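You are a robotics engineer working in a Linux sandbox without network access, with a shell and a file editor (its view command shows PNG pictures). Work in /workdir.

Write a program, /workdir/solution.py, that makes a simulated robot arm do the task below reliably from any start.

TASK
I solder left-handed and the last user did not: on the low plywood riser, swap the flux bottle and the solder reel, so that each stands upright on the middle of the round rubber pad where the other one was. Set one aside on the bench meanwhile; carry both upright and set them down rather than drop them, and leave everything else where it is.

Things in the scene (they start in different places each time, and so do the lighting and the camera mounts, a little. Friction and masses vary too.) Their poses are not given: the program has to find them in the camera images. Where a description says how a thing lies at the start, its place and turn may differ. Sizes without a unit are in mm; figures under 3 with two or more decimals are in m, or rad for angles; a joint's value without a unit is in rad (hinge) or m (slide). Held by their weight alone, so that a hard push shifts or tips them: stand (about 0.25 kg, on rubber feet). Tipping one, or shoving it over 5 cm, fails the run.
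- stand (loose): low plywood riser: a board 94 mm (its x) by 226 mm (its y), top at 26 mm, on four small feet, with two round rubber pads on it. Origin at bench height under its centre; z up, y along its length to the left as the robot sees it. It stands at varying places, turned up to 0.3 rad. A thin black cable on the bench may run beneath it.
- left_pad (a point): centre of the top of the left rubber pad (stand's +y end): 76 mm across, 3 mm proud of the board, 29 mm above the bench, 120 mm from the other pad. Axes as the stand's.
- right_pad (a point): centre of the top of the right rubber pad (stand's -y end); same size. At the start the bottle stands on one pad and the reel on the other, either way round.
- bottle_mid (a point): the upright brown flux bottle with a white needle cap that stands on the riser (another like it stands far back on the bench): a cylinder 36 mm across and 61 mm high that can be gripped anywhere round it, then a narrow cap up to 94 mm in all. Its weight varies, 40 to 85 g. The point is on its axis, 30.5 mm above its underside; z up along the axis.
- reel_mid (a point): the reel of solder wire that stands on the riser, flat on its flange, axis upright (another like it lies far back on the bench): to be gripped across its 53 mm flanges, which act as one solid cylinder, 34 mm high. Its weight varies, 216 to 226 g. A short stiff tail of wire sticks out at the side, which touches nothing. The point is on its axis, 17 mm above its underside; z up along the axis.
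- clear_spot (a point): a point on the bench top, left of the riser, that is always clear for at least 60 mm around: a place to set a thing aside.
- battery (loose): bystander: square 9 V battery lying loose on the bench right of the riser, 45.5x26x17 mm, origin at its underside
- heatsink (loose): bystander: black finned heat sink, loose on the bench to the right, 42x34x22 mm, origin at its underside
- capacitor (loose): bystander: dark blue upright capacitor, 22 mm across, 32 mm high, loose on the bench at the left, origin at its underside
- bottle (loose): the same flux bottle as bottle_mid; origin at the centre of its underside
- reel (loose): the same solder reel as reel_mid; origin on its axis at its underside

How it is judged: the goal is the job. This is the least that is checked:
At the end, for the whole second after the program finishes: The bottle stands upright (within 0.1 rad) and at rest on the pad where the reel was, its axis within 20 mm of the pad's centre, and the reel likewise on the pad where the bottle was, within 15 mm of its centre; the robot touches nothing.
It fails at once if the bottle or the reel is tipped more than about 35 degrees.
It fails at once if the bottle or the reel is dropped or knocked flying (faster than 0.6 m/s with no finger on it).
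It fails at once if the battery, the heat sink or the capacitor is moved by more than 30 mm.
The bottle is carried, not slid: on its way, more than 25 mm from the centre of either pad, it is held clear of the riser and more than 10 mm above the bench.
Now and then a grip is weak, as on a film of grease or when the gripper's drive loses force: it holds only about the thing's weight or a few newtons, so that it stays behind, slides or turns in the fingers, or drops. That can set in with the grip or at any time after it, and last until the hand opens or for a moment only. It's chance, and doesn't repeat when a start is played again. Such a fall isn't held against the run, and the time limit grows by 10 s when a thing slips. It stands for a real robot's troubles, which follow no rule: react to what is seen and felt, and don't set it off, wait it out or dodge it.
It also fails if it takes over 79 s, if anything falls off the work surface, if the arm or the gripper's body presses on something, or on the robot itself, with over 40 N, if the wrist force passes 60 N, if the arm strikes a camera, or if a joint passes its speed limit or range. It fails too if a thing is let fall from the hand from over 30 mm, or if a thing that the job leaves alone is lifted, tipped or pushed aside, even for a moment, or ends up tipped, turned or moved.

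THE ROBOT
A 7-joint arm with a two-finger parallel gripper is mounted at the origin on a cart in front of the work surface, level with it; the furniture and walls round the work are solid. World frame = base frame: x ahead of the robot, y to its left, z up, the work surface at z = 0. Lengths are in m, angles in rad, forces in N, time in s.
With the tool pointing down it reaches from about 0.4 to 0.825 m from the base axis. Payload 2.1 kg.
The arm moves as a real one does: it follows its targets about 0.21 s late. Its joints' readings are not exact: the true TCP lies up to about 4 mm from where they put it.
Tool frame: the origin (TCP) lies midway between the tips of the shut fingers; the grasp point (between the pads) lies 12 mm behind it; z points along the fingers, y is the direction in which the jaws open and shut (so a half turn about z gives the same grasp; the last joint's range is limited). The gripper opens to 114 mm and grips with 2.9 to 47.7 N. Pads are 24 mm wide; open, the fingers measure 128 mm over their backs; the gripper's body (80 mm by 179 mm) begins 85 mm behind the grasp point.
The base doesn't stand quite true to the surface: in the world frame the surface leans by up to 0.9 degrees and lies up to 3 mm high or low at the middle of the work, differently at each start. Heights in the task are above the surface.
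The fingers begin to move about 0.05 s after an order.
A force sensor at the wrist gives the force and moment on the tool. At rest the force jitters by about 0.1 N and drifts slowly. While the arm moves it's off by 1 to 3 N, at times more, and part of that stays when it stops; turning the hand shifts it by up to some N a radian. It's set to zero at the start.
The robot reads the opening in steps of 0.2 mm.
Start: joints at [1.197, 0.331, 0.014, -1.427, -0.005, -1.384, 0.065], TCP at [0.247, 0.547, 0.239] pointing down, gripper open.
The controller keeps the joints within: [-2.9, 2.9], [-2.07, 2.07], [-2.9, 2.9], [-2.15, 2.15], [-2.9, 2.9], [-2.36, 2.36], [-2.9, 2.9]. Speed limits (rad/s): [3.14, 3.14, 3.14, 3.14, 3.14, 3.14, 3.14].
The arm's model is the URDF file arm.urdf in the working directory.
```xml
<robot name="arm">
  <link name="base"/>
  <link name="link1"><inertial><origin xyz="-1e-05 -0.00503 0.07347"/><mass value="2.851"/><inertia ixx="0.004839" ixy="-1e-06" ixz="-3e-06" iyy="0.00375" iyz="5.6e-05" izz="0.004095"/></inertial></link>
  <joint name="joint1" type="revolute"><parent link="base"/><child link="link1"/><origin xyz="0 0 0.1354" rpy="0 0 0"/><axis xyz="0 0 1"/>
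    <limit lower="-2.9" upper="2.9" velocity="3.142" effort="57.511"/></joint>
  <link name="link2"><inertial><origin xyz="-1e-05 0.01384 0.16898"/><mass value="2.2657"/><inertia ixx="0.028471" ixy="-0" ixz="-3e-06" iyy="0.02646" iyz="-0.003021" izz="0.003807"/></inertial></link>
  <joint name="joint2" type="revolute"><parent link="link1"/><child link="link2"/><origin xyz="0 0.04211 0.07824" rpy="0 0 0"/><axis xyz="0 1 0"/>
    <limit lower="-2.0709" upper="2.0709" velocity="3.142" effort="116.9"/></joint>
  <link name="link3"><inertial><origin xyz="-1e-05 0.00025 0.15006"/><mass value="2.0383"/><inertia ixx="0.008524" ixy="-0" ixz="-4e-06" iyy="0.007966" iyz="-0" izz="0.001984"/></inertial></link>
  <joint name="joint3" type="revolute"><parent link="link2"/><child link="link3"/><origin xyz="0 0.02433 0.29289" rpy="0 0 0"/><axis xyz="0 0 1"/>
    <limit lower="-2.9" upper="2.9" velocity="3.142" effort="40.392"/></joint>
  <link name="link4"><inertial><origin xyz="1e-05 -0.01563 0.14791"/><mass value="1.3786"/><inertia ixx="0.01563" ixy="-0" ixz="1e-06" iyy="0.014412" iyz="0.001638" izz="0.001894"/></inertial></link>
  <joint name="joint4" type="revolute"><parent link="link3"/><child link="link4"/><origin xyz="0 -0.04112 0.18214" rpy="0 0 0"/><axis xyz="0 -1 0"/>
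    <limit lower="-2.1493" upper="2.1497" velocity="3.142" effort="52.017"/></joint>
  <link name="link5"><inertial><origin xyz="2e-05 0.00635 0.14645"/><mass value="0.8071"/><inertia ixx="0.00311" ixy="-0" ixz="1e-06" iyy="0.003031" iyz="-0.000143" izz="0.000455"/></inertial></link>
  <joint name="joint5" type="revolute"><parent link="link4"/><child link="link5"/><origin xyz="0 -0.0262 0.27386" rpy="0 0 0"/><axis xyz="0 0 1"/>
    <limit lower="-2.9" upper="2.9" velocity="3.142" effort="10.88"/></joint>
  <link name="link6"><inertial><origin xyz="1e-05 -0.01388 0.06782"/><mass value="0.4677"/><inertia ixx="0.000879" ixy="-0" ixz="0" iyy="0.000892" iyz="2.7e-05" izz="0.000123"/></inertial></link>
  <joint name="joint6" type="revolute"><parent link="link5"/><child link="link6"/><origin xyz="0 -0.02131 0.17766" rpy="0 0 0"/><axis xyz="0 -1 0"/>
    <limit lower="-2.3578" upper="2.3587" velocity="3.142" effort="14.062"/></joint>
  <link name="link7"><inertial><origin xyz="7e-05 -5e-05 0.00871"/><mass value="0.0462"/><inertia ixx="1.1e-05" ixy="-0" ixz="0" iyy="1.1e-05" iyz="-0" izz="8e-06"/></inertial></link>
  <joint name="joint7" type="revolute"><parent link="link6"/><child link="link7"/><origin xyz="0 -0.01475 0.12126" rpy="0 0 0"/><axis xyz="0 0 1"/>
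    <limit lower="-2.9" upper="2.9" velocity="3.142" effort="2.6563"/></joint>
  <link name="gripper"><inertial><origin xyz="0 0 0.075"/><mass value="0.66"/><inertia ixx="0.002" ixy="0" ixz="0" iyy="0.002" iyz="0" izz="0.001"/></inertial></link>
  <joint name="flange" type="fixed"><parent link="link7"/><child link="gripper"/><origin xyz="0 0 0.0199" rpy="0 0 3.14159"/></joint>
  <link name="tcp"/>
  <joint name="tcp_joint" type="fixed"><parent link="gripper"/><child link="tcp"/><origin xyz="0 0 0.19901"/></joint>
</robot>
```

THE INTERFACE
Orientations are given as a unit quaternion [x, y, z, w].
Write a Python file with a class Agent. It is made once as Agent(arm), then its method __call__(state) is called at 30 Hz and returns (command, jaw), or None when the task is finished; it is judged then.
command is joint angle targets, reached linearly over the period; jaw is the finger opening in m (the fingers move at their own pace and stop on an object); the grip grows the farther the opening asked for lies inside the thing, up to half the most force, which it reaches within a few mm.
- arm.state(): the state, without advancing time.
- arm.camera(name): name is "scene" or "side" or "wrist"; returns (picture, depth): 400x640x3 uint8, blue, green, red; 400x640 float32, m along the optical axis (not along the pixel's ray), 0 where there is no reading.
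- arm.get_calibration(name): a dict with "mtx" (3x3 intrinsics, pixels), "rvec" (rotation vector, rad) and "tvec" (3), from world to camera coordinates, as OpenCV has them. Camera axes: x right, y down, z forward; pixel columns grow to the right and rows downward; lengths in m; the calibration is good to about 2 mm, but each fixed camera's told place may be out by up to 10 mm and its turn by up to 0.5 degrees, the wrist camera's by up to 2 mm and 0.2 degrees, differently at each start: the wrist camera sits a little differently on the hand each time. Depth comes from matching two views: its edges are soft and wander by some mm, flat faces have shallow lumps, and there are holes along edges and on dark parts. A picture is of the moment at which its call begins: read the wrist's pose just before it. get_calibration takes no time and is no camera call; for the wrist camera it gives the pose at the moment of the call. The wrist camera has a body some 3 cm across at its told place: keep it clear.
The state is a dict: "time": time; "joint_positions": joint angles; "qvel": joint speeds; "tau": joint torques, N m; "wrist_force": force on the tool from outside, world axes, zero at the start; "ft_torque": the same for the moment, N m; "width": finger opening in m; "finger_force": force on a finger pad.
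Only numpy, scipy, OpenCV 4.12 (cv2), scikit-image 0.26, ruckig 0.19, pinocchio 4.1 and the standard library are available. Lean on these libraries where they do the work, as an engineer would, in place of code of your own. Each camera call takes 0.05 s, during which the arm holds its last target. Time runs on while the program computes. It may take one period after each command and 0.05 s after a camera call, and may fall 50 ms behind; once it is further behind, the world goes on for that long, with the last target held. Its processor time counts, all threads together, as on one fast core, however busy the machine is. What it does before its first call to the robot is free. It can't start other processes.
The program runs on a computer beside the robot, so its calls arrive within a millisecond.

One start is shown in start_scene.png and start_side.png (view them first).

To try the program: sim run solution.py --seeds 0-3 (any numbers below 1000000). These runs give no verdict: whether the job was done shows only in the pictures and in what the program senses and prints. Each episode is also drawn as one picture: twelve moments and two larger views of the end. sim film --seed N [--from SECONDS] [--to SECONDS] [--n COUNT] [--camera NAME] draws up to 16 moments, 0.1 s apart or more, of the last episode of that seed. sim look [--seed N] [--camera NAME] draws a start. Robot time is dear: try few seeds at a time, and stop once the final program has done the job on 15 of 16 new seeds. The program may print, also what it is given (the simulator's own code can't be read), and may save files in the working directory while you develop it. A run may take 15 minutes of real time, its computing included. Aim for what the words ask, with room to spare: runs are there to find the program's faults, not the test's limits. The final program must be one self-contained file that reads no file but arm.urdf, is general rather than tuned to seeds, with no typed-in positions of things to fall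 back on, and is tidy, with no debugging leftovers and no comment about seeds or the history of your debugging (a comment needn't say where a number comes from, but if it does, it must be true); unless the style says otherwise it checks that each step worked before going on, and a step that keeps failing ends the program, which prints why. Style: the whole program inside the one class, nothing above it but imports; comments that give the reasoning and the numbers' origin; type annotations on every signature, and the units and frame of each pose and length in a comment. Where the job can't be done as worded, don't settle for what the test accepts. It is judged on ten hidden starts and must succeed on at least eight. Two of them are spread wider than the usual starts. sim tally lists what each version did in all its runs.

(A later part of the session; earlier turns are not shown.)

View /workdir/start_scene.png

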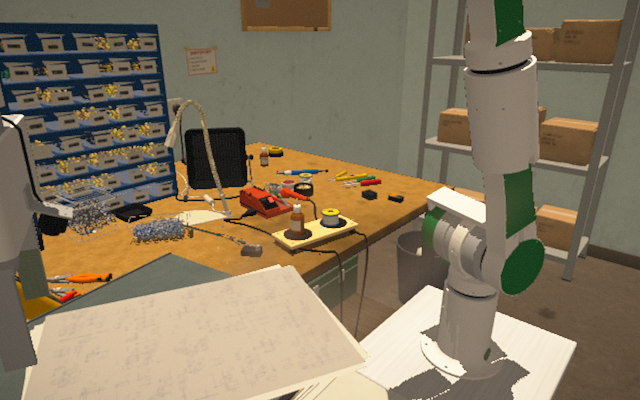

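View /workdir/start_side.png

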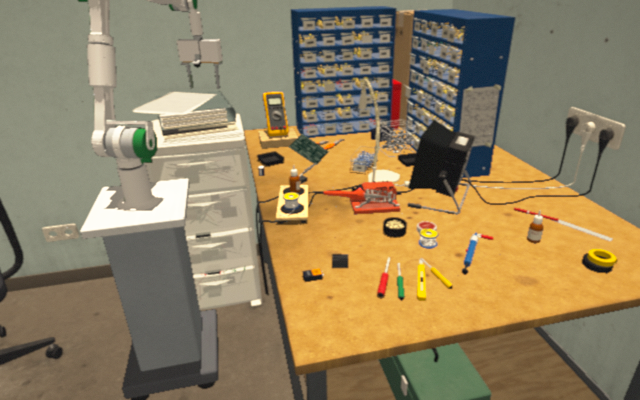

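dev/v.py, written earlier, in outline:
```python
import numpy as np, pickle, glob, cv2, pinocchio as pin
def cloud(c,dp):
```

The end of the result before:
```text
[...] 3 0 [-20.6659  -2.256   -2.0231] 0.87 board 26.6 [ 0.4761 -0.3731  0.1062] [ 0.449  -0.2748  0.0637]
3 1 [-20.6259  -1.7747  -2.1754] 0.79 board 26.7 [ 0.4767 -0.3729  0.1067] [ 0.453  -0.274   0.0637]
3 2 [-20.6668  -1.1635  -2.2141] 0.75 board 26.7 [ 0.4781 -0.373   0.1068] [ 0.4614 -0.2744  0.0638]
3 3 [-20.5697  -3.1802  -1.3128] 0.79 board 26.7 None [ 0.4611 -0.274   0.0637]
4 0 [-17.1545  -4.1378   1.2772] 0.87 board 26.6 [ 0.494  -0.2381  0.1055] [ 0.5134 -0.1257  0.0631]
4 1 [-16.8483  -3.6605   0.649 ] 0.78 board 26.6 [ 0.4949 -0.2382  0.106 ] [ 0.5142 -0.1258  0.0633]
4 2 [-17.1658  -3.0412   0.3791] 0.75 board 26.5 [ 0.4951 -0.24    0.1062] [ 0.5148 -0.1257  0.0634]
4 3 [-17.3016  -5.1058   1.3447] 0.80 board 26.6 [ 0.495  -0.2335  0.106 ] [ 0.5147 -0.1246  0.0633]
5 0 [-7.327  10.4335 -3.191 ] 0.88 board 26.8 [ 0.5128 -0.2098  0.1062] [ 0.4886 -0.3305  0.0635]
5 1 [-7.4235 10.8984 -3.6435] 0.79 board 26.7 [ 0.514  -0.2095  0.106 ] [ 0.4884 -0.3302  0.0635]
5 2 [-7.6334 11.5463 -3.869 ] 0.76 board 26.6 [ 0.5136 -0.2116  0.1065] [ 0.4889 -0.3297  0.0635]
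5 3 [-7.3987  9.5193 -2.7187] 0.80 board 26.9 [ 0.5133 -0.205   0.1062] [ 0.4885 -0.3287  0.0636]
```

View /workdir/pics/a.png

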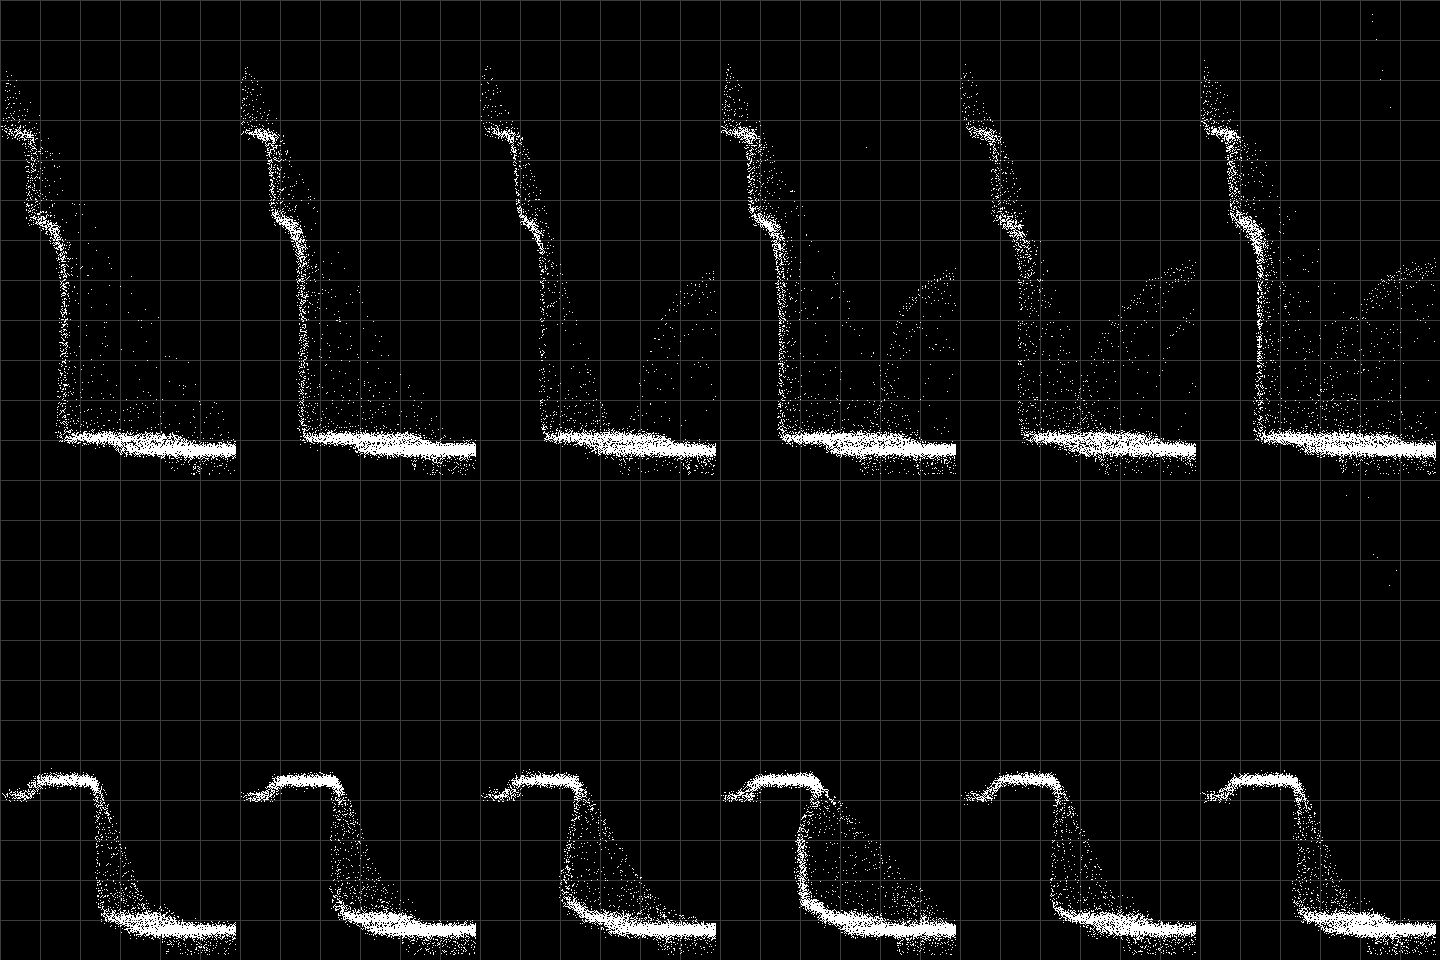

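```bash
cd /workdir; cat > solution.py <<'E'
from collections.abc import Callable, Generator
from dataclasses import dataclass, field
from typing import Any

import cv2
import numpy as np
import pinocchio as pin
import ruckig
from scipy import ndimage, optimize


class Agent:
    """Swaps the flux bottle and the solder reel on the riser.

    The program looks, picks the next transfer from what it sees, does it and looks again, so a
    slip needs no special script: the next look shows where the thing has got to.

    The bottle is the one set aside. Whichever goes aside must pass the other once, and the bottle
    can pass over the reel 5 cm above the riser, where the reel would need 11 cm over the bottle.

    Only the wrist camera's depth is used: the arm's shadow spoils the colours, and an error in the
    joint readings shifts this camera and the fingers alike.

    Units are m, rad, s and N. The "bench frame" is the world frame tilted and raised so that the
    measured bench top is its z = 0. Poses and points are in the bench frame unless a comment says
    otherwise. Methods that take time are generators which yield once per control period.
    """

    Steps = Generator[None, None, Any]

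    class Failure(Exception):
        """A step cannot be done; the message says why."""

    @dataclass(eq=False)
    class Thing:
        """A solid of revolution, and where it was last seen."""

        name: str
        radius: float  # m, where it is gripped
        height: float  # m
        tip_height: float  # m from its underside up to the fingertips when gripped
        outline: list[tuple[float, float]]  # (radius, height) in mm, as the depth camera shows it
        base: np.ndarray = field(default_factory=lambda: np.zeros(3))  # m, bench frame, underside
        axis: np.ndarray = field(default_factory=lambda: np.array([0.0, 0.0, 1.0]))  # bench frame
        goal_pad: int = 0  # 0 left, 1 right
        distances: np.ndarray | None = None  # m, signed distance to the outline on a grid

    PERIOD = 1 / 30  # s

    # The riser, from the task: m, in its own frame.
    BOARD_HALF = np.array([0.047, 0.113])
    BOARD_TOP = 0.026
    PAD_TOP = 0.029
    PAD_RADIUS = 0.038
    PAD_OFFSET = 0.060

    # The gripper, from the task: m, tool frame.
    FULL_OPENING = 0.114
    FINGER_HALF_WIDTH = 0.012
    FINGER_THICKNESS = 0.012  # 7 mm at the tips, with an allowance for the thicker shanks
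    BODY_HALF = np.array([0.040, 0.090])
    BODY_BEHIND_TIPS = 0.097

    # The height map covers the arm's reach in front of it: m, bench frame.
    MAP_ORIGIN = np.array([0.25, -0.80])
    MAP_SHAPE = (240, 520)
    CELL = 0.0025
    OUTLINE_CELL = 0.0005  # m, grid of the signed distance tables
    OUTLINE_PAD = 0.06  # m that those tables reach beyond the thing

    SURVEY_RADIUS = 0.50  # m from the base axis: the camera then sees the bench's near 30 cm
    SURVEY_HEIGHT = 0.33  # m: 10 cm over the papers on which the start pose looks down
    HOVER_HEIGHT = 0.165  # m: the fingertips pass 4 cm above the bottle on its pad
    JAW_MARGIN = 0.030  # m of extra opening: 15 mm a side against some 3 mm of error
    CARRY_CLEARANCE = 0.014  # m: low, so that a thing that slips has not far to fall
    ASIDE_CLEARANCE = 0.060  # m of bare bench that the task promises round one spot
    PLACE_TOLERANCE = 0.007  # m from a pad's centre: under half of what the task allows
    UPRIGHT_TOLERANCE = 0.08  # rad: one edge off the 3 mm pad would tilt the bottle more
    SLIP_SHIFT = 0.004  # m of movement in the hand, well above the scatter of the fit
    SLIP_TURN = 0.12  # rad of turn in the hand, likewise
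    TOUCH_FORCE = 2.0  # N: above the sensor's wander at creeping speed
    BUMP_FORCE = 10.0  # N: above the sensor's error in motion plus the reel's weight
    MAX_TRANSFERS = 8  # three are needed; the rest are for slips and corrections

    # Limits (m/s, m/s^2) along a path.
    FAST = (0.45, 1.2)
    APPROACH = (0.18, 0.7)
    CARRY = (0.12, 0.4)
    CREEP = (0.010, 0.2)

    def __init__(self, arm: Any) -> None:
        self.arm = arm
        self.model = pin.buildModelFromUrdf("arm.urdf")
        self.data = self.model.createData()
        self.tcp = self.model.getFrameId("tcp")

        # The bottle is gripped about its centre of mass, the reel as deep as the pad allows.
        # Both outlines were read off depth pictures, which round edges and thin things a little.
        self.bottle = self.Thing("bottle", 0.018, 0.094, 0.020, [
            (0, 0), (16, 0), (16, 48), (14, 53), (8.5, 56), (8.5, 77), (2.5, 77), (1, 94), (0, 94)])
        self.reel = self.Thing("reel", 0.0265, 0.034, 0.006, [
            (0, 0), (25, 0), (25, 2), (21, 6), (21, 26), (25, 31), (25, 34), (8, 34), (6, 30),
            (0, 30)])
        self.things = (self.bottle, self.reel)
        for thing in self.things:
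            thing.distances = self._distance_table(thing)

        self.bench = pin.SE3.Identity()  # bench frame in the world frame
        self.riser = np.zeros(3)  # x, y (m) and turn (rad), bench frame
        # Centre (x, y in m, bench frame) of every map cell, and the height there (m, NaN where no
        # bench was seen) of everything but the two things.
        self.cells = self.MAP_ORIGIN + self.CELL * np.stack(np.indices(self.MAP_SHAPE), axis=-1)
        self.scenery = np.full(self.MAP_SHAPE, np.nan)

        self.state: dict[str, Any] = {}
        self.command = np.zeros(7)  # rad
        self.jaw = self.FULL_OPENING  # m
        self.held = (np.zeros(3), np.zeros(3))  # base (m) and axis of the held thing, tool frame
        self.script = self._swap()

    def __call__(self, state: dict[str, Any]) -> tuple[np.ndarray, float] | None:
        self.state = state
        try:
            next(self.script)
        except StopIteration:
            return None
        except self.Failure as failure:
            self._report(f"giving up: {failure}")
            return None
        return self.command.copy(), self.jaw

    def _report(self, text: str) -> None:
        print(f"{self.state['time']:5.1f} s  {text}")

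    # ------------------------------------------------------------------ the job

    def _swap(self) -> Steps:
        self.command = np.array(self.state["joint_positions"], dtype=float)
        yield from self._survey()
        for _ in range(self.MAX_TRANSFERS):
            transfer = self._next_transfer()
            if transfer is None:
                break
            yield from self._transfer(*transfer)
        if self._next_transfer() is not None:
            raise self.Failure(f"not swapped after {self.MAX_TRANSFERS} transfers")
        self._report("swapped: " + ", ".join(
            f"{t.name} {1000 * self._goal_error(t):.1f} mm from its pad's centre"
            for t in self.things))

    def _next_transfer(self) -> tuple[Thing, np.ndarray] | None:
        """The thing to move and where to (x, y in m), or None when both stand where they should."""
        to_do = [t for t in (self.reel, self.bottle) if self._goal_error(t) > self.PLACE_TOLERANCE
                 or self._tilt(t.axis) > self.UPRIGHT_TOLERANCE]
        if not to_do:
            return None
        # A reel with the bottle on top of it or against it must be freed first.
        gap = np.linalg.norm((self.bottle.base - self.reel.base)[:2])
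        if gap < self.bottle.radius + self.reel.radius + 0.005:
            return self.bottle, self._aside_spot()
        for thing in to_do:
            pad = self._pads()[thing.goal_pad]
            other = self._other(thing)
            if np.linalg.norm(other.base[:2] - pad) > thing.radius + other.radius + 0.015:
                return thing, pad
        return self.bottle, self._aside_spot()

    def _survey(self) -> Steps:
        """Find the riser and tell which thing stands on which pad."""
        # Straight up first: the fingertips start just above a stack of papers.
        start = self._commanded_pose()
        x, y, _ = start.translation
        yield from self._move(pin.SE3(start.rotation, np.array([x, y, self.SURVEY_HEIGHT])),
                              self.FAST, settle=False)
        # Sweep from straight ahead to the right, then left; neighbouring views overlap by half.
        for bearing in (0.0, -0.5, -1.0, 0.5):  # rad about the base axis
            spot = self.SURVEY_RADIUS * np.array([np.cos(bearing), np.sin(bearing)])
            yield from self._swing(self._down(spot, self.SURVEY_HEIGHT, 0.0))
            self._map_scenery(self._look()[0])
            if self._match_riser():
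                break
        else:
            raise self.Failure("no riser within reach")

        # With the camera over its middle all four edges show alike, so their blur cancels.
        camera = self._measured_pose().actInv(self._camera_pose()).translation  # m, tool frame
        spot = self.riser[:2] - camera[:2] * [0.7, -1.0]
        yield from self._move(self._down(spot, self.HOVER_HEIGHT + 0.02, 0.0), self.FAST)
        points, eye = self._look()
        self._map_scenery(points)
        self._refine_riser(points, eye)

        on_pads = [points[(np.linalg.norm(points[:, :2] - pad, axis=1) < self.PAD_RADIUS)
                          & (points[:, 2] > self.PAD_TOP + 0.008)] for pad in self._pads()]
        if min(len(part) for part in on_pads) < 100:
            raise self.Failure("a pad is empty")
        bottle_pad = int(np.argmax([np.percentile(part[:, 2], 95) for part in on_pads]))
        for thing, pad in ((self.bottle, bottle_pad), (self.reel, 1 - bottle_pad)):
            thing.goal_pad = 1 - pad
            thing.base = np.append(np.median(on_pads[pad][:, :2], axis=0), self.PAD_TOP)
            if not self._track(thing, points):
                raise self.Failure(f"what stands on the pad is not the {thing.name}")
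        self._draw_riser()

    def _transfer(self, thing: Thing, goal: np.ndarray) -> Steps:
        """Carry a thing to goal (x, y in m), or as far as the grip allows, and see where it is."""
        yaw = self._choose_yaw(thing, goal)
        self.jaw = 2 * thing.radius + self.JAW_MARGIN
        yield from self._hover(thing.base[:2], yaw)
        yield from self._observe(thing)
        if self._tilt(thing.axis) > 0.6:
            raise self.Failure(f"the {thing.name} has fallen over")
        if (yield from self._grip(thing, yaw)):
            yield from self._deliver(thing, goal, yaw)
        yield from self._let_go(thing)
        yield from self._hover(self._commanded_pose().translation[:2], yaw)
        yield from self._observe(thing)
        self._report(f"{thing.name} is {1000 * np.linalg.norm(thing.base[:2] - goal):.1f} mm from "
                     f"where it was to go, tilted {self._tilt(thing.axis):.2f} rad")

    def _grip(self, thing: Thing, yaw: float) -> Steps:
        """Come down round a thing and close on it. Returns whether it is in the hand."""
        tips = thing.base + thing.tip_height * thing.axis
        height = self._commanded_pose().translation[2]
        yield from self._move(self._down(tips[:2], height, yaw), self.APPROACH, settle=False)
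        if not (yield from self._move(self._down(tips[:2], tips[2], yaw), self.APPROACH,
                                      stop=self._force_guard(self.BUMP_FORCE / 2))):
            self._report(f"touched something on the way down to the {thing.name}")
            return False
        # 10 mm inside the thing gives the full grip.
        yield from self._set_jaw(2 * thing.radius - 0.010)
        tool = self._measured_pose()
        self.held = (tool.actInv(thing.base), tool.rotation.T @ thing.axis)
        if abs(self.state["width"] - 2 * thing.radius) > 0.004 or not self._see_held(thing):
            self._report(f"missed the {thing.name}")
            return False
        return True

    def _deliver(self, thing: Thing, goal: np.ndarray, yaw: float) -> Steps:
        """Carry the held thing to goal (x, y in m) and lower it until it stands. If it slips, it
        is put down at the nearest level place instead, to be gripped afresh."""
        start = self._held_base()[:2]
        terrain = self._terrain(self._other(thing))
        if not (yield from self._carry(thing, goal, yaw, terrain, self._slip_guard(thing))):
            self._report(f"the {thing.name} slipped")
            yield from self._settle()
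            if not self._see_held(thing):
                return
            goal = self._nearest_footing(thing, start, goal, terrain)
            if np.linalg.norm(goal - self._held_base()[:2]) > 0.004:
                yield from self._carry(thing, goal, yaw, terrain, lambda: self._jaws_empty(thing))
        if self._see_held(thing):
            yield from self._lower(thing, goal, yaw, terrain)

    def _carry(self, thing: Thing, goal: np.ndarray, yaw: float, terrain: np.ndarray,
               stop: Callable[[], bool]) -> Steps:
        """Lift the held thing and take it in a straight line to above goal (x, y in m), keeping
        just clear of what lies below. Returns False if stopped."""
        pose = self._commanded_pose()
        offset = pose.rotation @ self.held[0]  # m, from the fingertips to the thing's underside
        here = pose.translation + offset
        step = self.CELL
        route = np.linspace(here[:2], goal, int(np.linalg.norm(goal - here[:2]) / step) + 2)
        # 14 mm beyond the thing covers the fingers and the way the lagging arm cuts corners.
        below = self._sample(self._highest_within(terrain, thing.radius + 0.014), route)
        # Steps in the terrain become 45 degree ramps, which are then rounded.
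        apart = step * np.abs(np.subtract.outer(np.arange(len(route)), np.arange(len(route))))
        heights = ndimage.gaussian_filter1d((below - apart).max(axis=1), 2, mode="nearest")
        path = np.column_stack([route, heights + self.CARRY_CLEARANCE]) - offset

        lifted = pin.SE3(pose.rotation, path[0])
        if not (yield from self._move(lifted, self.CARRY, stop=stop, settle=False)):
            return False
        yield from self._wait(0.2)
        if stop() or not (yield from self._follow(path, pose.rotation, self.CARRY, stop)):
            return False
        yield from self._settle()
        return True

    def _lower(self, thing: Thing, goal: np.ndarray, yaw: float, terrain: np.ndarray) -> Steps:
        """Lower the held thing upright at goal (x, y in m) until the surface bears it."""
        under = terrain[np.linalg.norm(self.cells - goal, axis=-1) < thing.radius]
        surface = float(np.nanpercentile(under, 75))
        rotation = self._down(goal, 0.0, yaw).rotation
        axis = rotation @ self.held[1]
        if self._tilt(axis) > self.UPRIGHT_TOLERANCE:  # it has turned in the fingers: turn it back
            rotation = pin.Quaternion.FromTwoVectors(axis, np.array([0.0, 0.0, 1.0])).matrix() @ rotation

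        def pose_at(gap: float) -> pin.SE3:
            """Tool pose with the thing's underside gap (m) above the surface."""
            return pin.SE3(rotation, np.append(goal, surface + gap) - rotation @ self.held[0])

        gap = self._held_base()[2] - surface
        if gap < 0.0015:  # it has slid down and stands already
            return
        if not (yield from self._move(pose_at(min(gap, 0.004)), self.CARRY,
                                      stop=self._force_guard(2 * self.TOUCH_FORCE))):
            return
        before = self.held[0][2]
        touched = not (yield from self._move(pose_at(-0.006), self.CREEP,
                                             stop=self._force_guard(self.TOUCH_FORCE)))
        # A weak grip passes no force on to the wrist: then the thing rides up in the fingers.
        if not touched and self._see_held(thing) and abs(self.held[0][2] - before) < 0.002:
            raise self.Failure(f"found nothing under the {thing.name} to set it on")

    def _let_go(self, thing: Thing) -> Steps:
        yield from self._set_jaw(2 * thing.radius + self.JAW_MARGIN)
        if self.state["width"] < 2 * thing.radius + 0.006:
            raise self.Failure("the gripper does not open")

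    # ------------------------------------------------------------------ planning on the height map

    def _other(self, thing: Thing) -> Thing:
        return self.reel if thing is self.bottle else self.bottle

    def _pads(self) -> np.ndarray:
        """Centres (x, y in m) of the left and the right pad."""
        along = np.array([-np.sin(self.riser[2]), np.cos(self.riser[2])])
        return self.riser[:2] + np.outer([self.PAD_OFFSET, -self.PAD_OFFSET], along)

    def _goal_error(self, thing: Thing) -> float:
        """Distance (m) from the thing's underside to the centre of the pad it belongs on."""
        return float(np.linalg.norm(thing.base - np.append(self._pads()[thing.goal_pad], self.PAD_TOP)))

    @staticmethod
    def _tilt(axis: np.ndarray) -> float:
        """Angle (rad) of a unit vector from the vertical."""
        return float(np.arccos(np.clip(axis[2], -1.0, 1.0)))

    @staticmethod
    def _local(xy: np.ndarray, origin: np.ndarray, turn: float) -> np.ndarray:
        """Points (x, y in m) in the frame that lies at origin (m), turned by turn (rad)."""
        c, s = np.cos(turn), np.sin(turn)
        return (xy - origin) @ np.array([[c, -s], [s, c]])

    def _board_distance(self, xy: np.ndarray, riser: np.ndarray) -> np.ndarray:
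        """How far (m) points lie outside the outline of a board at riser (x, y, turn)."""
        return (np.abs(self._local(xy, riser[:2], riser[2])) - self.BOARD_HALF).max(axis=-1)

    def _index(self, xy: np.ndarray) -> tuple[np.ndarray, np.ndarray]:
        """Map row and column of points (x, y in m), clipped to the map."""
        index = np.rint((xy - self.MAP_ORIGIN) / self.CELL).astype(int)
        index = np.clip(index, 0, np.array(self.MAP_SHAPE) - 1)
        return index[..., 0], index[..., 1]

    def _sample(self, grid: np.ndarray, xy: np.ndarray) -> np.ndarray:
        return grid[self._index(xy)]

    def _highest_within(self, heights: np.ndarray, radius: float) -> np.ndarray:
        """For each cell the greatest known height (m) within radius (m) of it."""
        size = 2 * int(np.ceil(radius / self.CELL)) + 1
        disc = cv2.getStructuringElement(cv2.MORPH_ELLIPSE, (size, size))
        return cv2.dilate(np.nan_to_num(heights).astype(np.float32), disc)

    def _terrain(self, thing: Thing) -> np.ndarray:
        """The scenery's heights (m) with a thing added where it was last seen."""
        terrain = self.scenery.copy()
        rim = thing.radius * np.sin(self._tilt(thing.axis))
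        for point in np.linspace(thing.base, thing.base + thing.height * thing.axis, 5):
            near = np.linalg.norm(self.cells - point[:2], axis=-1) < thing.radius
            terrain[near] = np.fmax(terrain[near], point[2] + rim)
        return terrain

    def _hand_room(self, thing: Thing, base: np.ndarray, yaw: float, terrain: np.ndarray) -> float:
        """Sideways room (m, at most 20 mm) round the open hand at a thing standing at base (m)."""
        tips = base[2] + thing.tip_height
        fingers = np.array([self.FINGER_HALF_WIDTH,
                            thing.radius + self.JAW_MARGIN / 2 + self.FINGER_THICKNESS])
        room = 0.020
        for half, bottom in ((fingers, tips - 0.002),
                             (self.BODY_HALF, tips + self.BODY_BEHIND_TIPS - 0.010)):
            outside = np.abs(self._local(self.cells[terrain > bottom], base[:2], yaw)) - half
            room = min(room, outside.max(axis=1).min(initial=room))
        return room

    def _choose_yaw(self, thing: Thing, goal: np.ndarray) -> float:
        """The hand's turn (rad) that leaves it room both where the thing is and at goal (x, y in m).
        Zero is preferred: the jaws then close along the way to go, and keep a slipping thing upright."""
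        terrain = self._terrain(self._other(thing))
        ends = (thing.base, np.append(goal, np.nan_to_num(self._sample(self.scenery, goal))))
        return max(np.linspace(-1.5, 1.5, 13), key=lambda yaw: min(
            min(self._hand_room(thing, end, yaw, terrain) for end in ends), 0.008) - 0.001 * abs(yaw))

    def _aside_spot(self) -> np.ndarray:
        """The nearest place (x, y in m) left of the riser that has bare bench all round it."""
        terrain = self._terrain(self.reel)
        # Cables stand 5 mm high. Unseen cells, as beyond the bench's edge, count as taken.
        bare = np.abs(terrain) < 0.003
        clearance = ndimage.distance_transform_edt(bare) * self.CELL
        reach = np.linalg.norm(self.cells, axis=-1)
        along = self._local(self.cells, self.riser[:2], self.riser[2])[..., 1]
        distance = np.linalg.norm(self.cells - self._pads()[0], axis=-1)
        usable = (along > self.BOARD_HALF[1]) & (reach > 0.43) & (reach < 0.75) & (clearance > 0.035)
        # A millimetre more of clearance, up to what is promised, is worth 2 cm more of carrying.
        score = np.where(usable, np.minimum(clearance, 0.9 * self.ASIDE_CLEARANCE) - distance / 20, -np.inf)
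        for _ in range(10):
            spot = self.cells[np.unravel_index(np.argmax(score), score.shape)]
            if np.isfinite(score.max()) and self._hand_room(self.bottle, np.append(spot, 0.0), 0.0, terrain) > 0.01:
                return spot
            score[np.linalg.norm(self.cells - spot, axis=-1) < 0.02] = -np.inf
        raise self.Failure("no clear spot on the bench left of the riser")

    def _nearest_footing(self, thing: Thing, start: np.ndarray, goal: np.ndarray,
                         terrain: np.ndarray) -> np.ndarray:
        """The level place on the way from start to goal (x, y in m) nearest to the held thing."""
        here = self._held_base()[:2]
        route = np.vstack([start, goal, here, np.linspace(start, goal, 100)])
        highest = self._sample(self._highest_within(terrain, thing.radius + 0.002), route)
        lowest = -self._sample(self._highest_within(0.1 - np.nan_to_num(terrain, nan=-1.0),
                                                    thing.radius + 0.002), route) + 0.1
        beside = self._sample(self._highest_within(terrain, thing.radius + 0.025), route)
        level = (highest - lowest < 0.0045) & (highest < self.PAD_TOP + 0.002) & (beside < highest + thing.tip_height)
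        level[:2] = True
        return min(route[level], key=lambda spot: np.linalg.norm(spot - here))

    # ------------------------------------------------------------------ seeing

    def _camera_pose(self) -> pin.SE3:
        calibration = self.arm.get_calibration("wrist")
        world_to_camera = pin.SE3(cv2.Rodrigues(np.asarray(calibration["rvec"], dtype=float))[0],
                                  np.asarray(calibration["tvec"], dtype=float).ravel())
        return self.bench.actInv(world_to_camera.inverse())

    def _depth_cloud(self) -> tuple[np.ndarray, np.ndarray, pin.SE3, pin.SE3]:
        """One wrist picture: each pixel's point (m, tool frame), which of them can be trusted, and
        the tool's and the camera's pose."""
        self.state = self.arm.state()
        tool, camera = self._measured_pose(), self._camera_pose()
        matrix = np.asarray(self.arm.get_calibration("wrist")["mtx"])
        depth = cv2.medianBlur(self.arm.camera("wrist")[1], 3)
        # Soft edges smear points along the rays. They show as a jump of depth that would take a
        # surface seen at under 10 degrees: 0.04 of the distance across three pixels.
        jump = cv2.morphologyEx(depth, cv2.MORPH_GRADIENT, np.ones((3, 3), np.uint8))
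        trusted = (depth > 0) & (jump < 0.04 * depth)
        rows, columns = np.indices(depth.shape, dtype=np.float32)
        pixels = cv2.merge([columns * depth, rows * depth, depth])
        mount = tool.actInv(camera)
        points = cv2.transform(pixels, np.column_stack([mount.rotation @ np.linalg.inv(matrix),
                                                        mount.translation]))
        return points, trusted, tool, camera

    def _look(self) -> tuple[np.ndarray, np.ndarray]:
        """The points seen beyond the empty hand, and the camera's place (both m). The bench frame
        is levelled anew on each look, since the error of the joint readings varies with the pose."""
        points, trusted, tool, camera = self._depth_cloud()
        hand = cv2.dilate((trusted & (points[..., 2] < 0.005)).astype(np.uint8), np.ones((9, 9), np.uint8))
        tool, eye = self.bench * tool, self.bench.act(camera.translation)  # world frame
        points = points[trusted & (hand == 0)] @ tool.rotation.T + tool.translation

        near = points[::20]
        near = near[(np.abs(near[:, 2]) < 0.025) & (np.linalg.norm(near[:, :2] - eye[:2], axis=1) < 0.35)]
        if len(near) < 300:
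            raise self.Failure("the wrist camera does not see the bench")
        design = np.column_stack([near[:, :2], np.ones(len(near))])
        plane = optimize.least_squares(lambda p: design @ p - near[:, 2], [0.0, 0.0, np.median(near[:, 2])],
                                       jac=lambda p: design.copy(), loss="cauchy", f_scale=0.001).x
        normal = np.array([-plane[0], -plane[1], 1.0])
        self.bench = pin.SE3(pin.Quaternion.FromTwoVectors(np.array([0.0, 0.0, 1.0]), normal).matrix(),
                             np.array([0.0, 0.0, plane[2]]))
        points = (points - self.bench.translation) @ self.bench.rotation
        inside = (points[:, :2] > self.cells[0, 0]).all(axis=1) & (points[:, :2] < self.cells[-1, -1]).all(axis=1)
        return points[inside & (points[:, 2] > -0.008)], self.bench.actInv(eye)

    def _map_scenery(self, points: np.ndarray) -> None:
        """Write the highest of the points (m) in each cell into the map."""
        seen = np.full(self.MAP_SHAPE, -1.0)
        np.maximum.at(seen, self._index(points[:, :2]), points[:, 2])
        # Cells that fell between pixels take their neighbours' height.
        seen = np.where(seen > -1, seen, ndimage.grey_closing(seen, 3))
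        self.scenery = np.where(seen > -1, seen, self.scenery)

    def _match_riser(self) -> bool:
        """Search the map for a board-high rectangle with bench all round it."""
        heights = self.scenery[::2, ::2]
        evidence = (np.abs(heights - self.BOARD_TOP) < 0.006).astype(np.float32) - (heights < 0.008)
        offsets = 2 * self.CELL * (np.stack(np.indices((61, 61)), axis=-1) - 30)
        best = 0.0
        for turn in np.linspace(-0.6, 0.6, 25):  # twice the turn that the task allows
            outside = self._board_distance(offsets, np.array([0.0, 0.0, turn]))
            board, border = outside < 0, (outside > 0) & (outside < 0.015)
            kernel = (board / board.sum() - border / border.sum()).astype(np.float32)
            _, score, _, (column, row) = cv2.minMaxLoc(
                cv2.filter2D(evidence, -1, kernel, borderType=cv2.BORDER_CONSTANT))
            if score > best:
                best, self.riser = score, np.append(self.cells[2 * row, 2 * column], turn)
        # A bare riser in full view would score 2, bare bench 0.
        return best > 1.1

    def _refine_riser(self, points: np.ndarray, eye: np.ndarray) -> None:
        """Fit the board's outline to the step in height among points (m) seen from eye (m)."""
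        points = points[points[:, 2] < self.BOARD_TOP + 0.005]
        # Each ray is judged where it crosses the plane of the board's top.
        crossing = eye[:2] + (points[:, :2] - eye[:2]) * ((eye[2] - self.BOARD_TOP) / (eye[2] - points[:, 2:]))
        near = np.abs(self._board_distance(crossing, self.riser)) < 0.014
        crossing, on_board = crossing[near][::2], points[near, 2][::2] > self.BOARD_TOP / 2

        def misfit(riser: np.ndarray) -> np.ndarray:
            return 0.5 - 0.5 * np.tanh(self._board_distance(crossing, riser) / 0.003) - on_board

        fit = optimize.least_squares(misfit, self.riser, x_scale=[0.001, 0.001, 0.01], ftol=1e-4)
        if np.mean(np.abs(fit.fun) > 0.5) > 0.1:
            raise self.Failure("the riser's outline does not fit")
        self.riser = fit.x

    def _draw_riser(self) -> None:
        """Replace the riser and the things in the map by the bare riser. What overhangs it stays."""
        outside = self._board_distance(self.cells, self.riser)
        redraw = (outside < 0) & ~(self.scenery > self.PAD_TOP + 0.008)
        for thing in self.things:
            redraw |= np.linalg.norm(self.cells - thing.base[:2], axis=-1) < thing.radius + 0.010
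        to_pad = np.linalg.norm(self.cells[..., None, :] - self._pads(), axis=-1).min(axis=-1)
        bare = np.select([to_pad < self.PAD_RADIUS, outside < 0], [self.PAD_TOP, self.BOARD_TOP], 0.0)
        self.scenery = np.where(redraw, bare, self.scenery)

    def _distance_table(self, thing: Thing) -> np.ndarray:
        """Signed distance (m) to the thing's outline, by height (rows) and radius (columns)."""
        scale = 0.001 / self.OUTLINE_CELL
        pad = round(self.OUTLINE_PAD / self.OUTLINE_CELL)
        solid = np.zeros((round(thing.height / self.OUTLINE_CELL) + 2 * pad,
                          round(thing.radius / self.OUTLINE_CELL) + pad), np.uint8)
        cv2.fillPoly(solid, [np.rint(np.array(thing.outline) * scale + [0, pad]).astype(np.int32)], 1)
        table = ndimage.distance_transform_edt(solid == 0) - ndimage.distance_transform_edt(solid)
        return ndimage.gaussian_filter(table, 1.0) * self.OUTLINE_CELL

    def _surface_distance(self, thing: Thing, points: np.ndarray, base: np.ndarray,
                          axis: np.ndarray) -> np.ndarray:
        """Signed distance (m) of points from the thing posed at base (m) and axis, in any one frame."""
        along = (points - base) @ axis
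        radial = np.linalg.norm(points - base - np.outer(along, axis), axis=1)
        return ndimage.map_coordinates(thing.distances, np.array([along + self.OUTLINE_PAD, radial])
                                       / self.OUTLINE_CELL, order=1, mode="nearest")

    def _fit(self, thing: Thing, points: np.ndarray, base: np.ndarray,
             axis: np.ndarray) -> tuple[np.ndarray, np.ndarray, float]:
        """Fit the thing to points (m) from a first guess, in any one frame. Returns its base (m),
        its axis and the share of the points that lie on it."""
        points = points[::max(1, len(points) // 500)]
        across = np.linalg.svd(axis[None])[2][1:]
        lever = 0.7 * thing.height  # m up the axis: it turns about the part that is best seen

        def pose(p: np.ndarray) -> tuple[np.ndarray, np.ndarray]:
            turned = axis + p[3:] @ across / 30  # 1 in p moves its surface by about 1 mm
            turned /= np.linalg.norm(turned)
            return base + lever * (axis - turned) + p[:3] / 1000, turned

        fit = optimize.least_squares(lambda p: 1000 * self._surface_distance(thing, points, *pose(p)),
                                     np.zeros(5), loss="cauchy", f_scale=1.5, ftol=1e-4, max_nfev=25)
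        return *pose(fit.x), float(np.mean(np.abs(fit.fun) < 2.5))

    def _track(self, thing: Thing, points: np.ndarray) -> bool:
        """Update the thing's pose if it is among the points (m) near where it was last seen."""
        near = points[(np.linalg.norm(points - thing.base, axis=1) < thing.height + thing.radius)
                      & (points[:, 2] > thing.base[2] + 0.008)]
        near = near[self._surface_distance(thing, near, thing.base, thing.axis) < 0.010]
        if len(near) < 150:
            return False
        base, axis, share = self._fit(thing, near, thing.base, thing.axis)
        if share < 0.7:
            return False
        thing.base, thing.axis = base, axis
        return True

    def _search(self, thing: Thing, points: np.ndarray) -> bool:
        """Update the thing's pose if it is among the points (m) that the map does not explain."""
        other = self._other(thing)
        points = points[points[:, 2] > self._sample(self._highest_within(self.scenery, 0.004), points[:, :2]) + 0.008]
        points = points[self._surface_distance(other, points, other.base, other.axis) > 0.005]
        occupied = np.zeros(self.MAP_SHAPE, bool)
        occupied[self._index(points[:, :2])] = True
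        labels = self._sample(ndimage.label(ndimage.binary_dilation(occupied))[0], points[:, :2])
        counts = np.bincount(labels, minlength=1)
        for label in np.argsort(-counts)[:3]:
            if counts[label] < 150:
                break
            blob = points[labels == label]
            top = np.percentile(blob[:, 2], 99)
            peak = np.median(blob[blob[:, 2] > top - 0.006, :2], axis=0)
            up = np.array([0.0, 0.0, 1.0])
            # The bottle's needle is too thin to count for much: its top is that of its cap.
            guesses = [(np.append(peak, top - min(thing.height, 0.080)), up)]
            middle = np.append(blob[:, :2].mean(axis=0), top - thing.radius)
            for turn in np.linspace(0, 2 * np.pi, 8, endpoint=False):
                axis = np.array([np.cos(turn), np.sin(turn), 0.0])
                guesses.append((middle - 0.4 * thing.height * axis, axis))
            fits = [self._fit(thing, blob, *guesses[0])]
            if fits[0][2] < 0.85:
                fits += [self._fit(thing, blob, *guess) for guess in guesses[1:]]
            base, axis, share = max(fits, key=lambda fit: fit[2])
            if share > 0.7:
                thing.base, thing.axis = base, axis
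                return True
        return False

    def _observe(self, thing: Thing) -> Steps:
        """Find a thing from where the hand is or, failing that, from higher up."""
        for _ in range(2):
            points, eye = self._look()
            if np.linalg.norm(self.riser[:2] - eye[:2]) < 0.12:
                self._refine_riser(points, eye)
            self._track(self._other(thing), points)
            if self._search(thing, points):
                return
            pose = self._commanded_pose()
            yield from self._move(self._down(pose.translation[:2], self.SURVEY_HEIGHT, 0.0), self.FAST)
        raise self.Failure(f"cannot find the {thing.name}")

    def _see_held(self, thing: Thing) -> bool:
        """Update the thing's pose in the hand. Returns False if it is not between the fingers."""
        if self._jaws_empty(thing):
            return False
        points, trusted, _, _ = self._depth_cloud()
        points = points[::2, ::2][trusted[::2, ::2]]
        # Nothing else can be between the jaws, from their tips to just short of the gripper's body.
        points = points[(np.abs(points[:, 0]) < 0.05) & (np.abs(points[:, 1]) < thing.radius - 0.003)
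                        & (points[:, 2] > -0.080) & (points[:, 2] < 0.002)]
        if len(points) < 60:
            return False
        base, axis = self.held
        # It can only have gone far along the fingers, so try shifts that way for a first guess.
        sparse = points[::max(1, len(points) // 150)]
        base = min((base + [0.0, 0.0, shift] for shift in np.arange(-0.009, 0.05, 0.003)), key=lambda b:
                   np.minimum(np.abs(self._surface_distance(thing, sparse, b, axis)), 0.005).mean())
        base, axis, share = self._fit(thing, points, base, axis)
        if share < 0.6:
            return False
        self.held = (base, axis)
        return True

    def _held_base(self) -> np.ndarray:
        """Centre (m) of the held thing's underside."""
        return self._measured_pose().act(self.held[0])

    # ------------------------------------------------------------------ feeling

    def _jaws_empty(self, thing: Thing) -> bool:
        return self.state["width"] < 2 * thing.radius - 0.007

    def _force_guard(self, limit: float) -> Callable[[], bool]:
        """A test for the wrist force having changed by limit (N) from what it is now."""
        zero = np.array(self.state["wrist_force"])
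        return lambda: bool(np.linalg.norm(self.state["wrist_force"] - zero) > limit)

    def _slip_guard(self, thing: Thing) -> Callable[[], bool]:
        """A test for the held thing having moved in the hand or bumped into something."""
        base, axis = self.held
        bumped = self._force_guard(self.BUMP_FORCE)
        last_look = self.state["time"]

        def slipped() -> bool:
            nonlocal last_look
            if bumped() or self._jaws_empty(thing):
                return True
            # The bottle weighs less than the force sensor errs in motion, so the camera must tell.
            if self.state["time"] - last_look < 0.2:
                return False
            last_look = self.state["time"]
            return bool(not self._see_held(thing) or abs(self.held[0][2] - base[2]) > self.SLIP_SHIFT
                        or np.linalg.norm(self.held[1] - axis) > self.SLIP_TURN)

        return slipped

    # ------------------------------------------------------------------ moving

    def _tool_pose(self, joints: np.ndarray) -> pin.SE3:
        pin.framesForwardKinematics(self.model, self.data, np.asarray(joints, dtype=float))
        return self.bench.actInv(self.data.oMf[self.tcp])

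    def _measured_pose(self) -> pin.SE3:
        return self._tool_pose(self.state["joint_positions"])

    def _commanded_pose(self) -> pin.SE3:
        return self._tool_pose(self.command)

    @staticmethod
    def _down(xy: np.ndarray, z: float, yaw: float) -> pin.SE3:
        """Tool pose at xy, z (m) pointing down. At yaw 0 (rad) the camera is on the far side."""
        return pin.SE3(pin.rpy.rpyToMatrix(np.pi, 0.0, float(yaw)), np.append(xy, z))

    def _solve(self, pose: pin.SE3, joints: np.ndarray) -> np.ndarray:
        """Joint angles (rad) for a tool pose, near joints. Joint 3 stays put: the elbow stays up."""
        joints = joints.copy()
        free = [0, 1, 3, 4, 5, 6]
        for _ in range(60):
            error = pin.log6(self._tool_pose(joints).actInv(pose)).vector
            if np.linalg.norm(error) < 1e-5:
                if (np.abs(joints) < self.model.upperPositionLimit - 0.02).all():
                    return joints
                break
            jacobian = pin.computeFrameJacobian(self.model, self.data, joints, self.tcp, pin.LOCAL)
            step = np.linalg.lstsq(jacobian[:, free], error, rcond=1e-4)[0]
            joints[free] += step * min(1.0, 0.2 / np.abs(step).max())
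        raise self.Failure(f"cannot reach {np.round(pose.translation, 3)}")

    def _timing(self, length: float, limits: tuple[float, float]) -> np.ndarray:
        """Share of a path's length covered after each period, from rest to rest within limits."""
        length = max(length, 1e-4)
        request, profile = ruckig.InputParameter(1), ruckig.Trajectory(1)
        request.current_position, request.target_position = [0.0], [length]
        request.max_velocity, request.max_acceleration = [limits[0]], [limits[1]]
        request.max_jerk = [10 * limits[1]]  # full acceleration builds up in 0.1 s
        ruckig.Ruckig(1).calculate(request, profile)
        times = np.minimum(np.arange(1, profile.duration / self.PERIOD + 1) * self.PERIOD, profile.duration)
        return np.array([profile.at_time(t)[0][0] for t in times]) / length

    def _swing(self, pose: pin.SE3) -> Steps:
        """Go to a tool pose in joint space, which keeps the hand on an arc round the base."""
        start = self.command
        end = self._solve(pose, start)
        for share in self._timing(np.abs(end - start).max(), (1.1, 2.0)):  # rad/s, rad/s^2
            self.command = start + share * (end - start)
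            yield
        yield from self._settle()

    def _follow(self, path: np.ndarray, rotation: np.ndarray, limits: tuple[float, float],
                stop: Callable[[], bool] | None) -> Steps:
        """Take the fingertips along path (m) while turning the tool to rotation. Returns False if
        stop() cut it short."""
        start = self._commanded_pose().rotation
        turn = pin.log3(start.T @ rotation)
        covered = np.append(0.0, np.cumsum(np.linalg.norm(np.diff(path, axis=0), axis=1)))
        # A radian of turn is timed like 0.25 m of travel, which keeps the wrist under 2 rad/s.
        for share in self._timing(max(covered[-1], 0.25 * np.linalg.norm(turn)), limits):
            point = np.array([np.interp(share * covered[-1], covered, path[:, i]) for i in range(3)])
            self.command = self._solve(pin.SE3(start @ pin.exp3(share * turn), point), self.command)
            yield
            if stop is not None and stop():
                return False
        return True

    def _move(self, pose: pin.SE3, limits: tuple[float, float],
              stop: Callable[[], bool] | None = None, settle: bool = True) -> Steps:
        """Go straight to a tool pose. Returns False if stop() cut it short; the arm then stays
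        where it was at that moment rather than press on to the target that it lags behind."""
        path = np.array([self._commanded_pose().translation, pose.translation])
        arrived = yield from self._follow(path, pose.rotation, limits, stop)
        if arrived and settle:
            arrived = yield from self._settle(stop)
        if not arrived:
            self.command = self._solve(self._measured_pose(), self.command)
        return arrived

    def _hover(self, xy: np.ndarray, yaw: float) -> Steps:
        """Rise clear of everything, then go to above xy (m) with the hand turned by yaw (rad)."""
        pose = self._commanded_pose()
        route = np.linspace(pose.translation[:2], xy, 30)
        tops = [*(t.base[2] + t.height for t in self.things),
                self._sample(self._highest_within(self.scenery, 0.07), route).max()]
        height = max(self.HOVER_HEIGHT, max(tops) + 0.03)
        if pose.translation[2] < height - 0.01:
            above = pin.SE3(pose.rotation, np.append(pose.translation[:2], height))
            yield from self._move(above, self.APPROACH, settle=False)
        yield from self._move(self._down(xy, height, yaw), self.FAST)

    def _settle(self, stop: Callable[[], bool] | None = None) -> Steps:
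        """Wait for the lagging arm to come within 1 mm of its target, for 0.8 s at most. Returns
        False if stop() cut it short."""
        deadline = self.state["time"] + 0.8
        while self.state["time"] < deadline and np.linalg.norm(
                self._measured_pose().translation - self._commanded_pose().translation) > 0.001:
            yield
            if stop is not None and stop():
                return False
        return True

    def _wait(self, duration: float) -> Steps:
        """Hold still for duration (s)."""
        for _ in range(round(duration / self.PERIOD)):
            yield

    def _set_jaw(self, opening: float) -> Steps:
        """Order an opening (m) and wait until the fingers have stopped."""
        self.jaw = opening
        widths = []
        while len(widths) < 8 or (np.ptp(widths[-4:]) > 0.0003 and len(widths) < 60):
            yield
            widths.append(self.state["width"])
E
cat > dev/off.py <<'E'
import sys,time; sys.path.insert(0,'dev'); sys.path.insert(0,'.')
from v import *
from solution import Agent
ds=[pickle.load(open(f,'rb')) for f in sorted(glob.glob('data/w_*'))]
class Arm:
    def set(s,d,j): s.v=d['views'][j]; s.q=d['q'][j]
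    def state(s): return {'joint_positions':s.q,'time':0}
    def get_calibration(s,n): return s.v[0]
    def camera(s,n): return s.v[1],s.v[2]
rows=[]
for d in ds:
    arm=Arm();a=Agent(arm)
    arm.set(d,0);t=time.time();P,e=a._look();t1=time.time();a._map_scenery(P);t2=time.time();print(a._match_riser(),a.riser,t1-t,t2-t1,time.time()-t2)
    arm.set(d,1);P,e=a._look();a._map_scenery(P);t=time.time();a._refine_riser(P,e);print(a.riser,time.time()-t)
    on=[P[(np.linalg.norm(P[:,:2]-p,axis=1)<.038)&(P[:,2]>.037)] for p in a._pads()]
    b=int(np.argmax([np.percentile(p[:,2],95) for p in on]))
    for th,p in((a.bottle,b),(a.reel,1-b)):
        th.base=np.append(np.median(on[p][:,:2],0),.029);print(a._track(th,P),th.base,th.axis)
    a._draw_riser()
    im=d['views'][1][1].copy();c=d['views'][1][0];im=cv2.resize(im,None,fx=2,fy=2)
    for p in a._pads():
        u=np.linspace(0,6.28,30);X=np.c_[p[0]+.038*np.cos(u),p[1]+.038*np.sin(u),u*0+.029]@a.bench.rotation.T+a.bench.translation
        for x in cv2.projectPoints(X,c['rvec'],c['tvec'],c['mtx'],None)[0][:,0]: cv2.circle(im,tuple(np.rint(2*x+.5).astype(int)),1,(0,255,0),-1)
    for j in range(4):
        arm.set(d,j);P,e=a._look()
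        try:a._refine_riser(P,e)
        except Exception as ex: print(ex)
        print('  riser',a.riser,end=' ')
        for th in a.things:
            t=time.time();ok=a._search(th,P);print(ok,th.base,'%.3f %.2fs'%(a._tilt(th.axis),time.time()-t),end=' ')
        print()
    t=time.time();s=a._aside_spot();print('aside',s,a._choose_yaw(a.bottle,s),a._choose_yaw(a.reel,a._pads()[b]),time.time()-t)
    z=cv2.applyColorMap((np.clip(np.nan_to_num(a.scenery)/.06,0,1)*255).astype(np.uint8),cv2.COLORMAP_TURBO);z[np.isnan(a.scenery)]=0;z[np.abs(a.scenery)<.003]=(90,90,90)
    r,cc=a._index(s);cv2.circle(z,(int(cc),int(r)),7,(255,255,255),1)
    rows.append(np.hstack([cv2.resize(z[::-1,::-1][50:200,100:450],None,fx=2,fy=2,interpolation=0),im[190:490,260:1060]]))
cv2.imwrite('pics/a.png',np.vstack(rows))
E
OMP_NUM_THREADS=1 python dev/off.py
```

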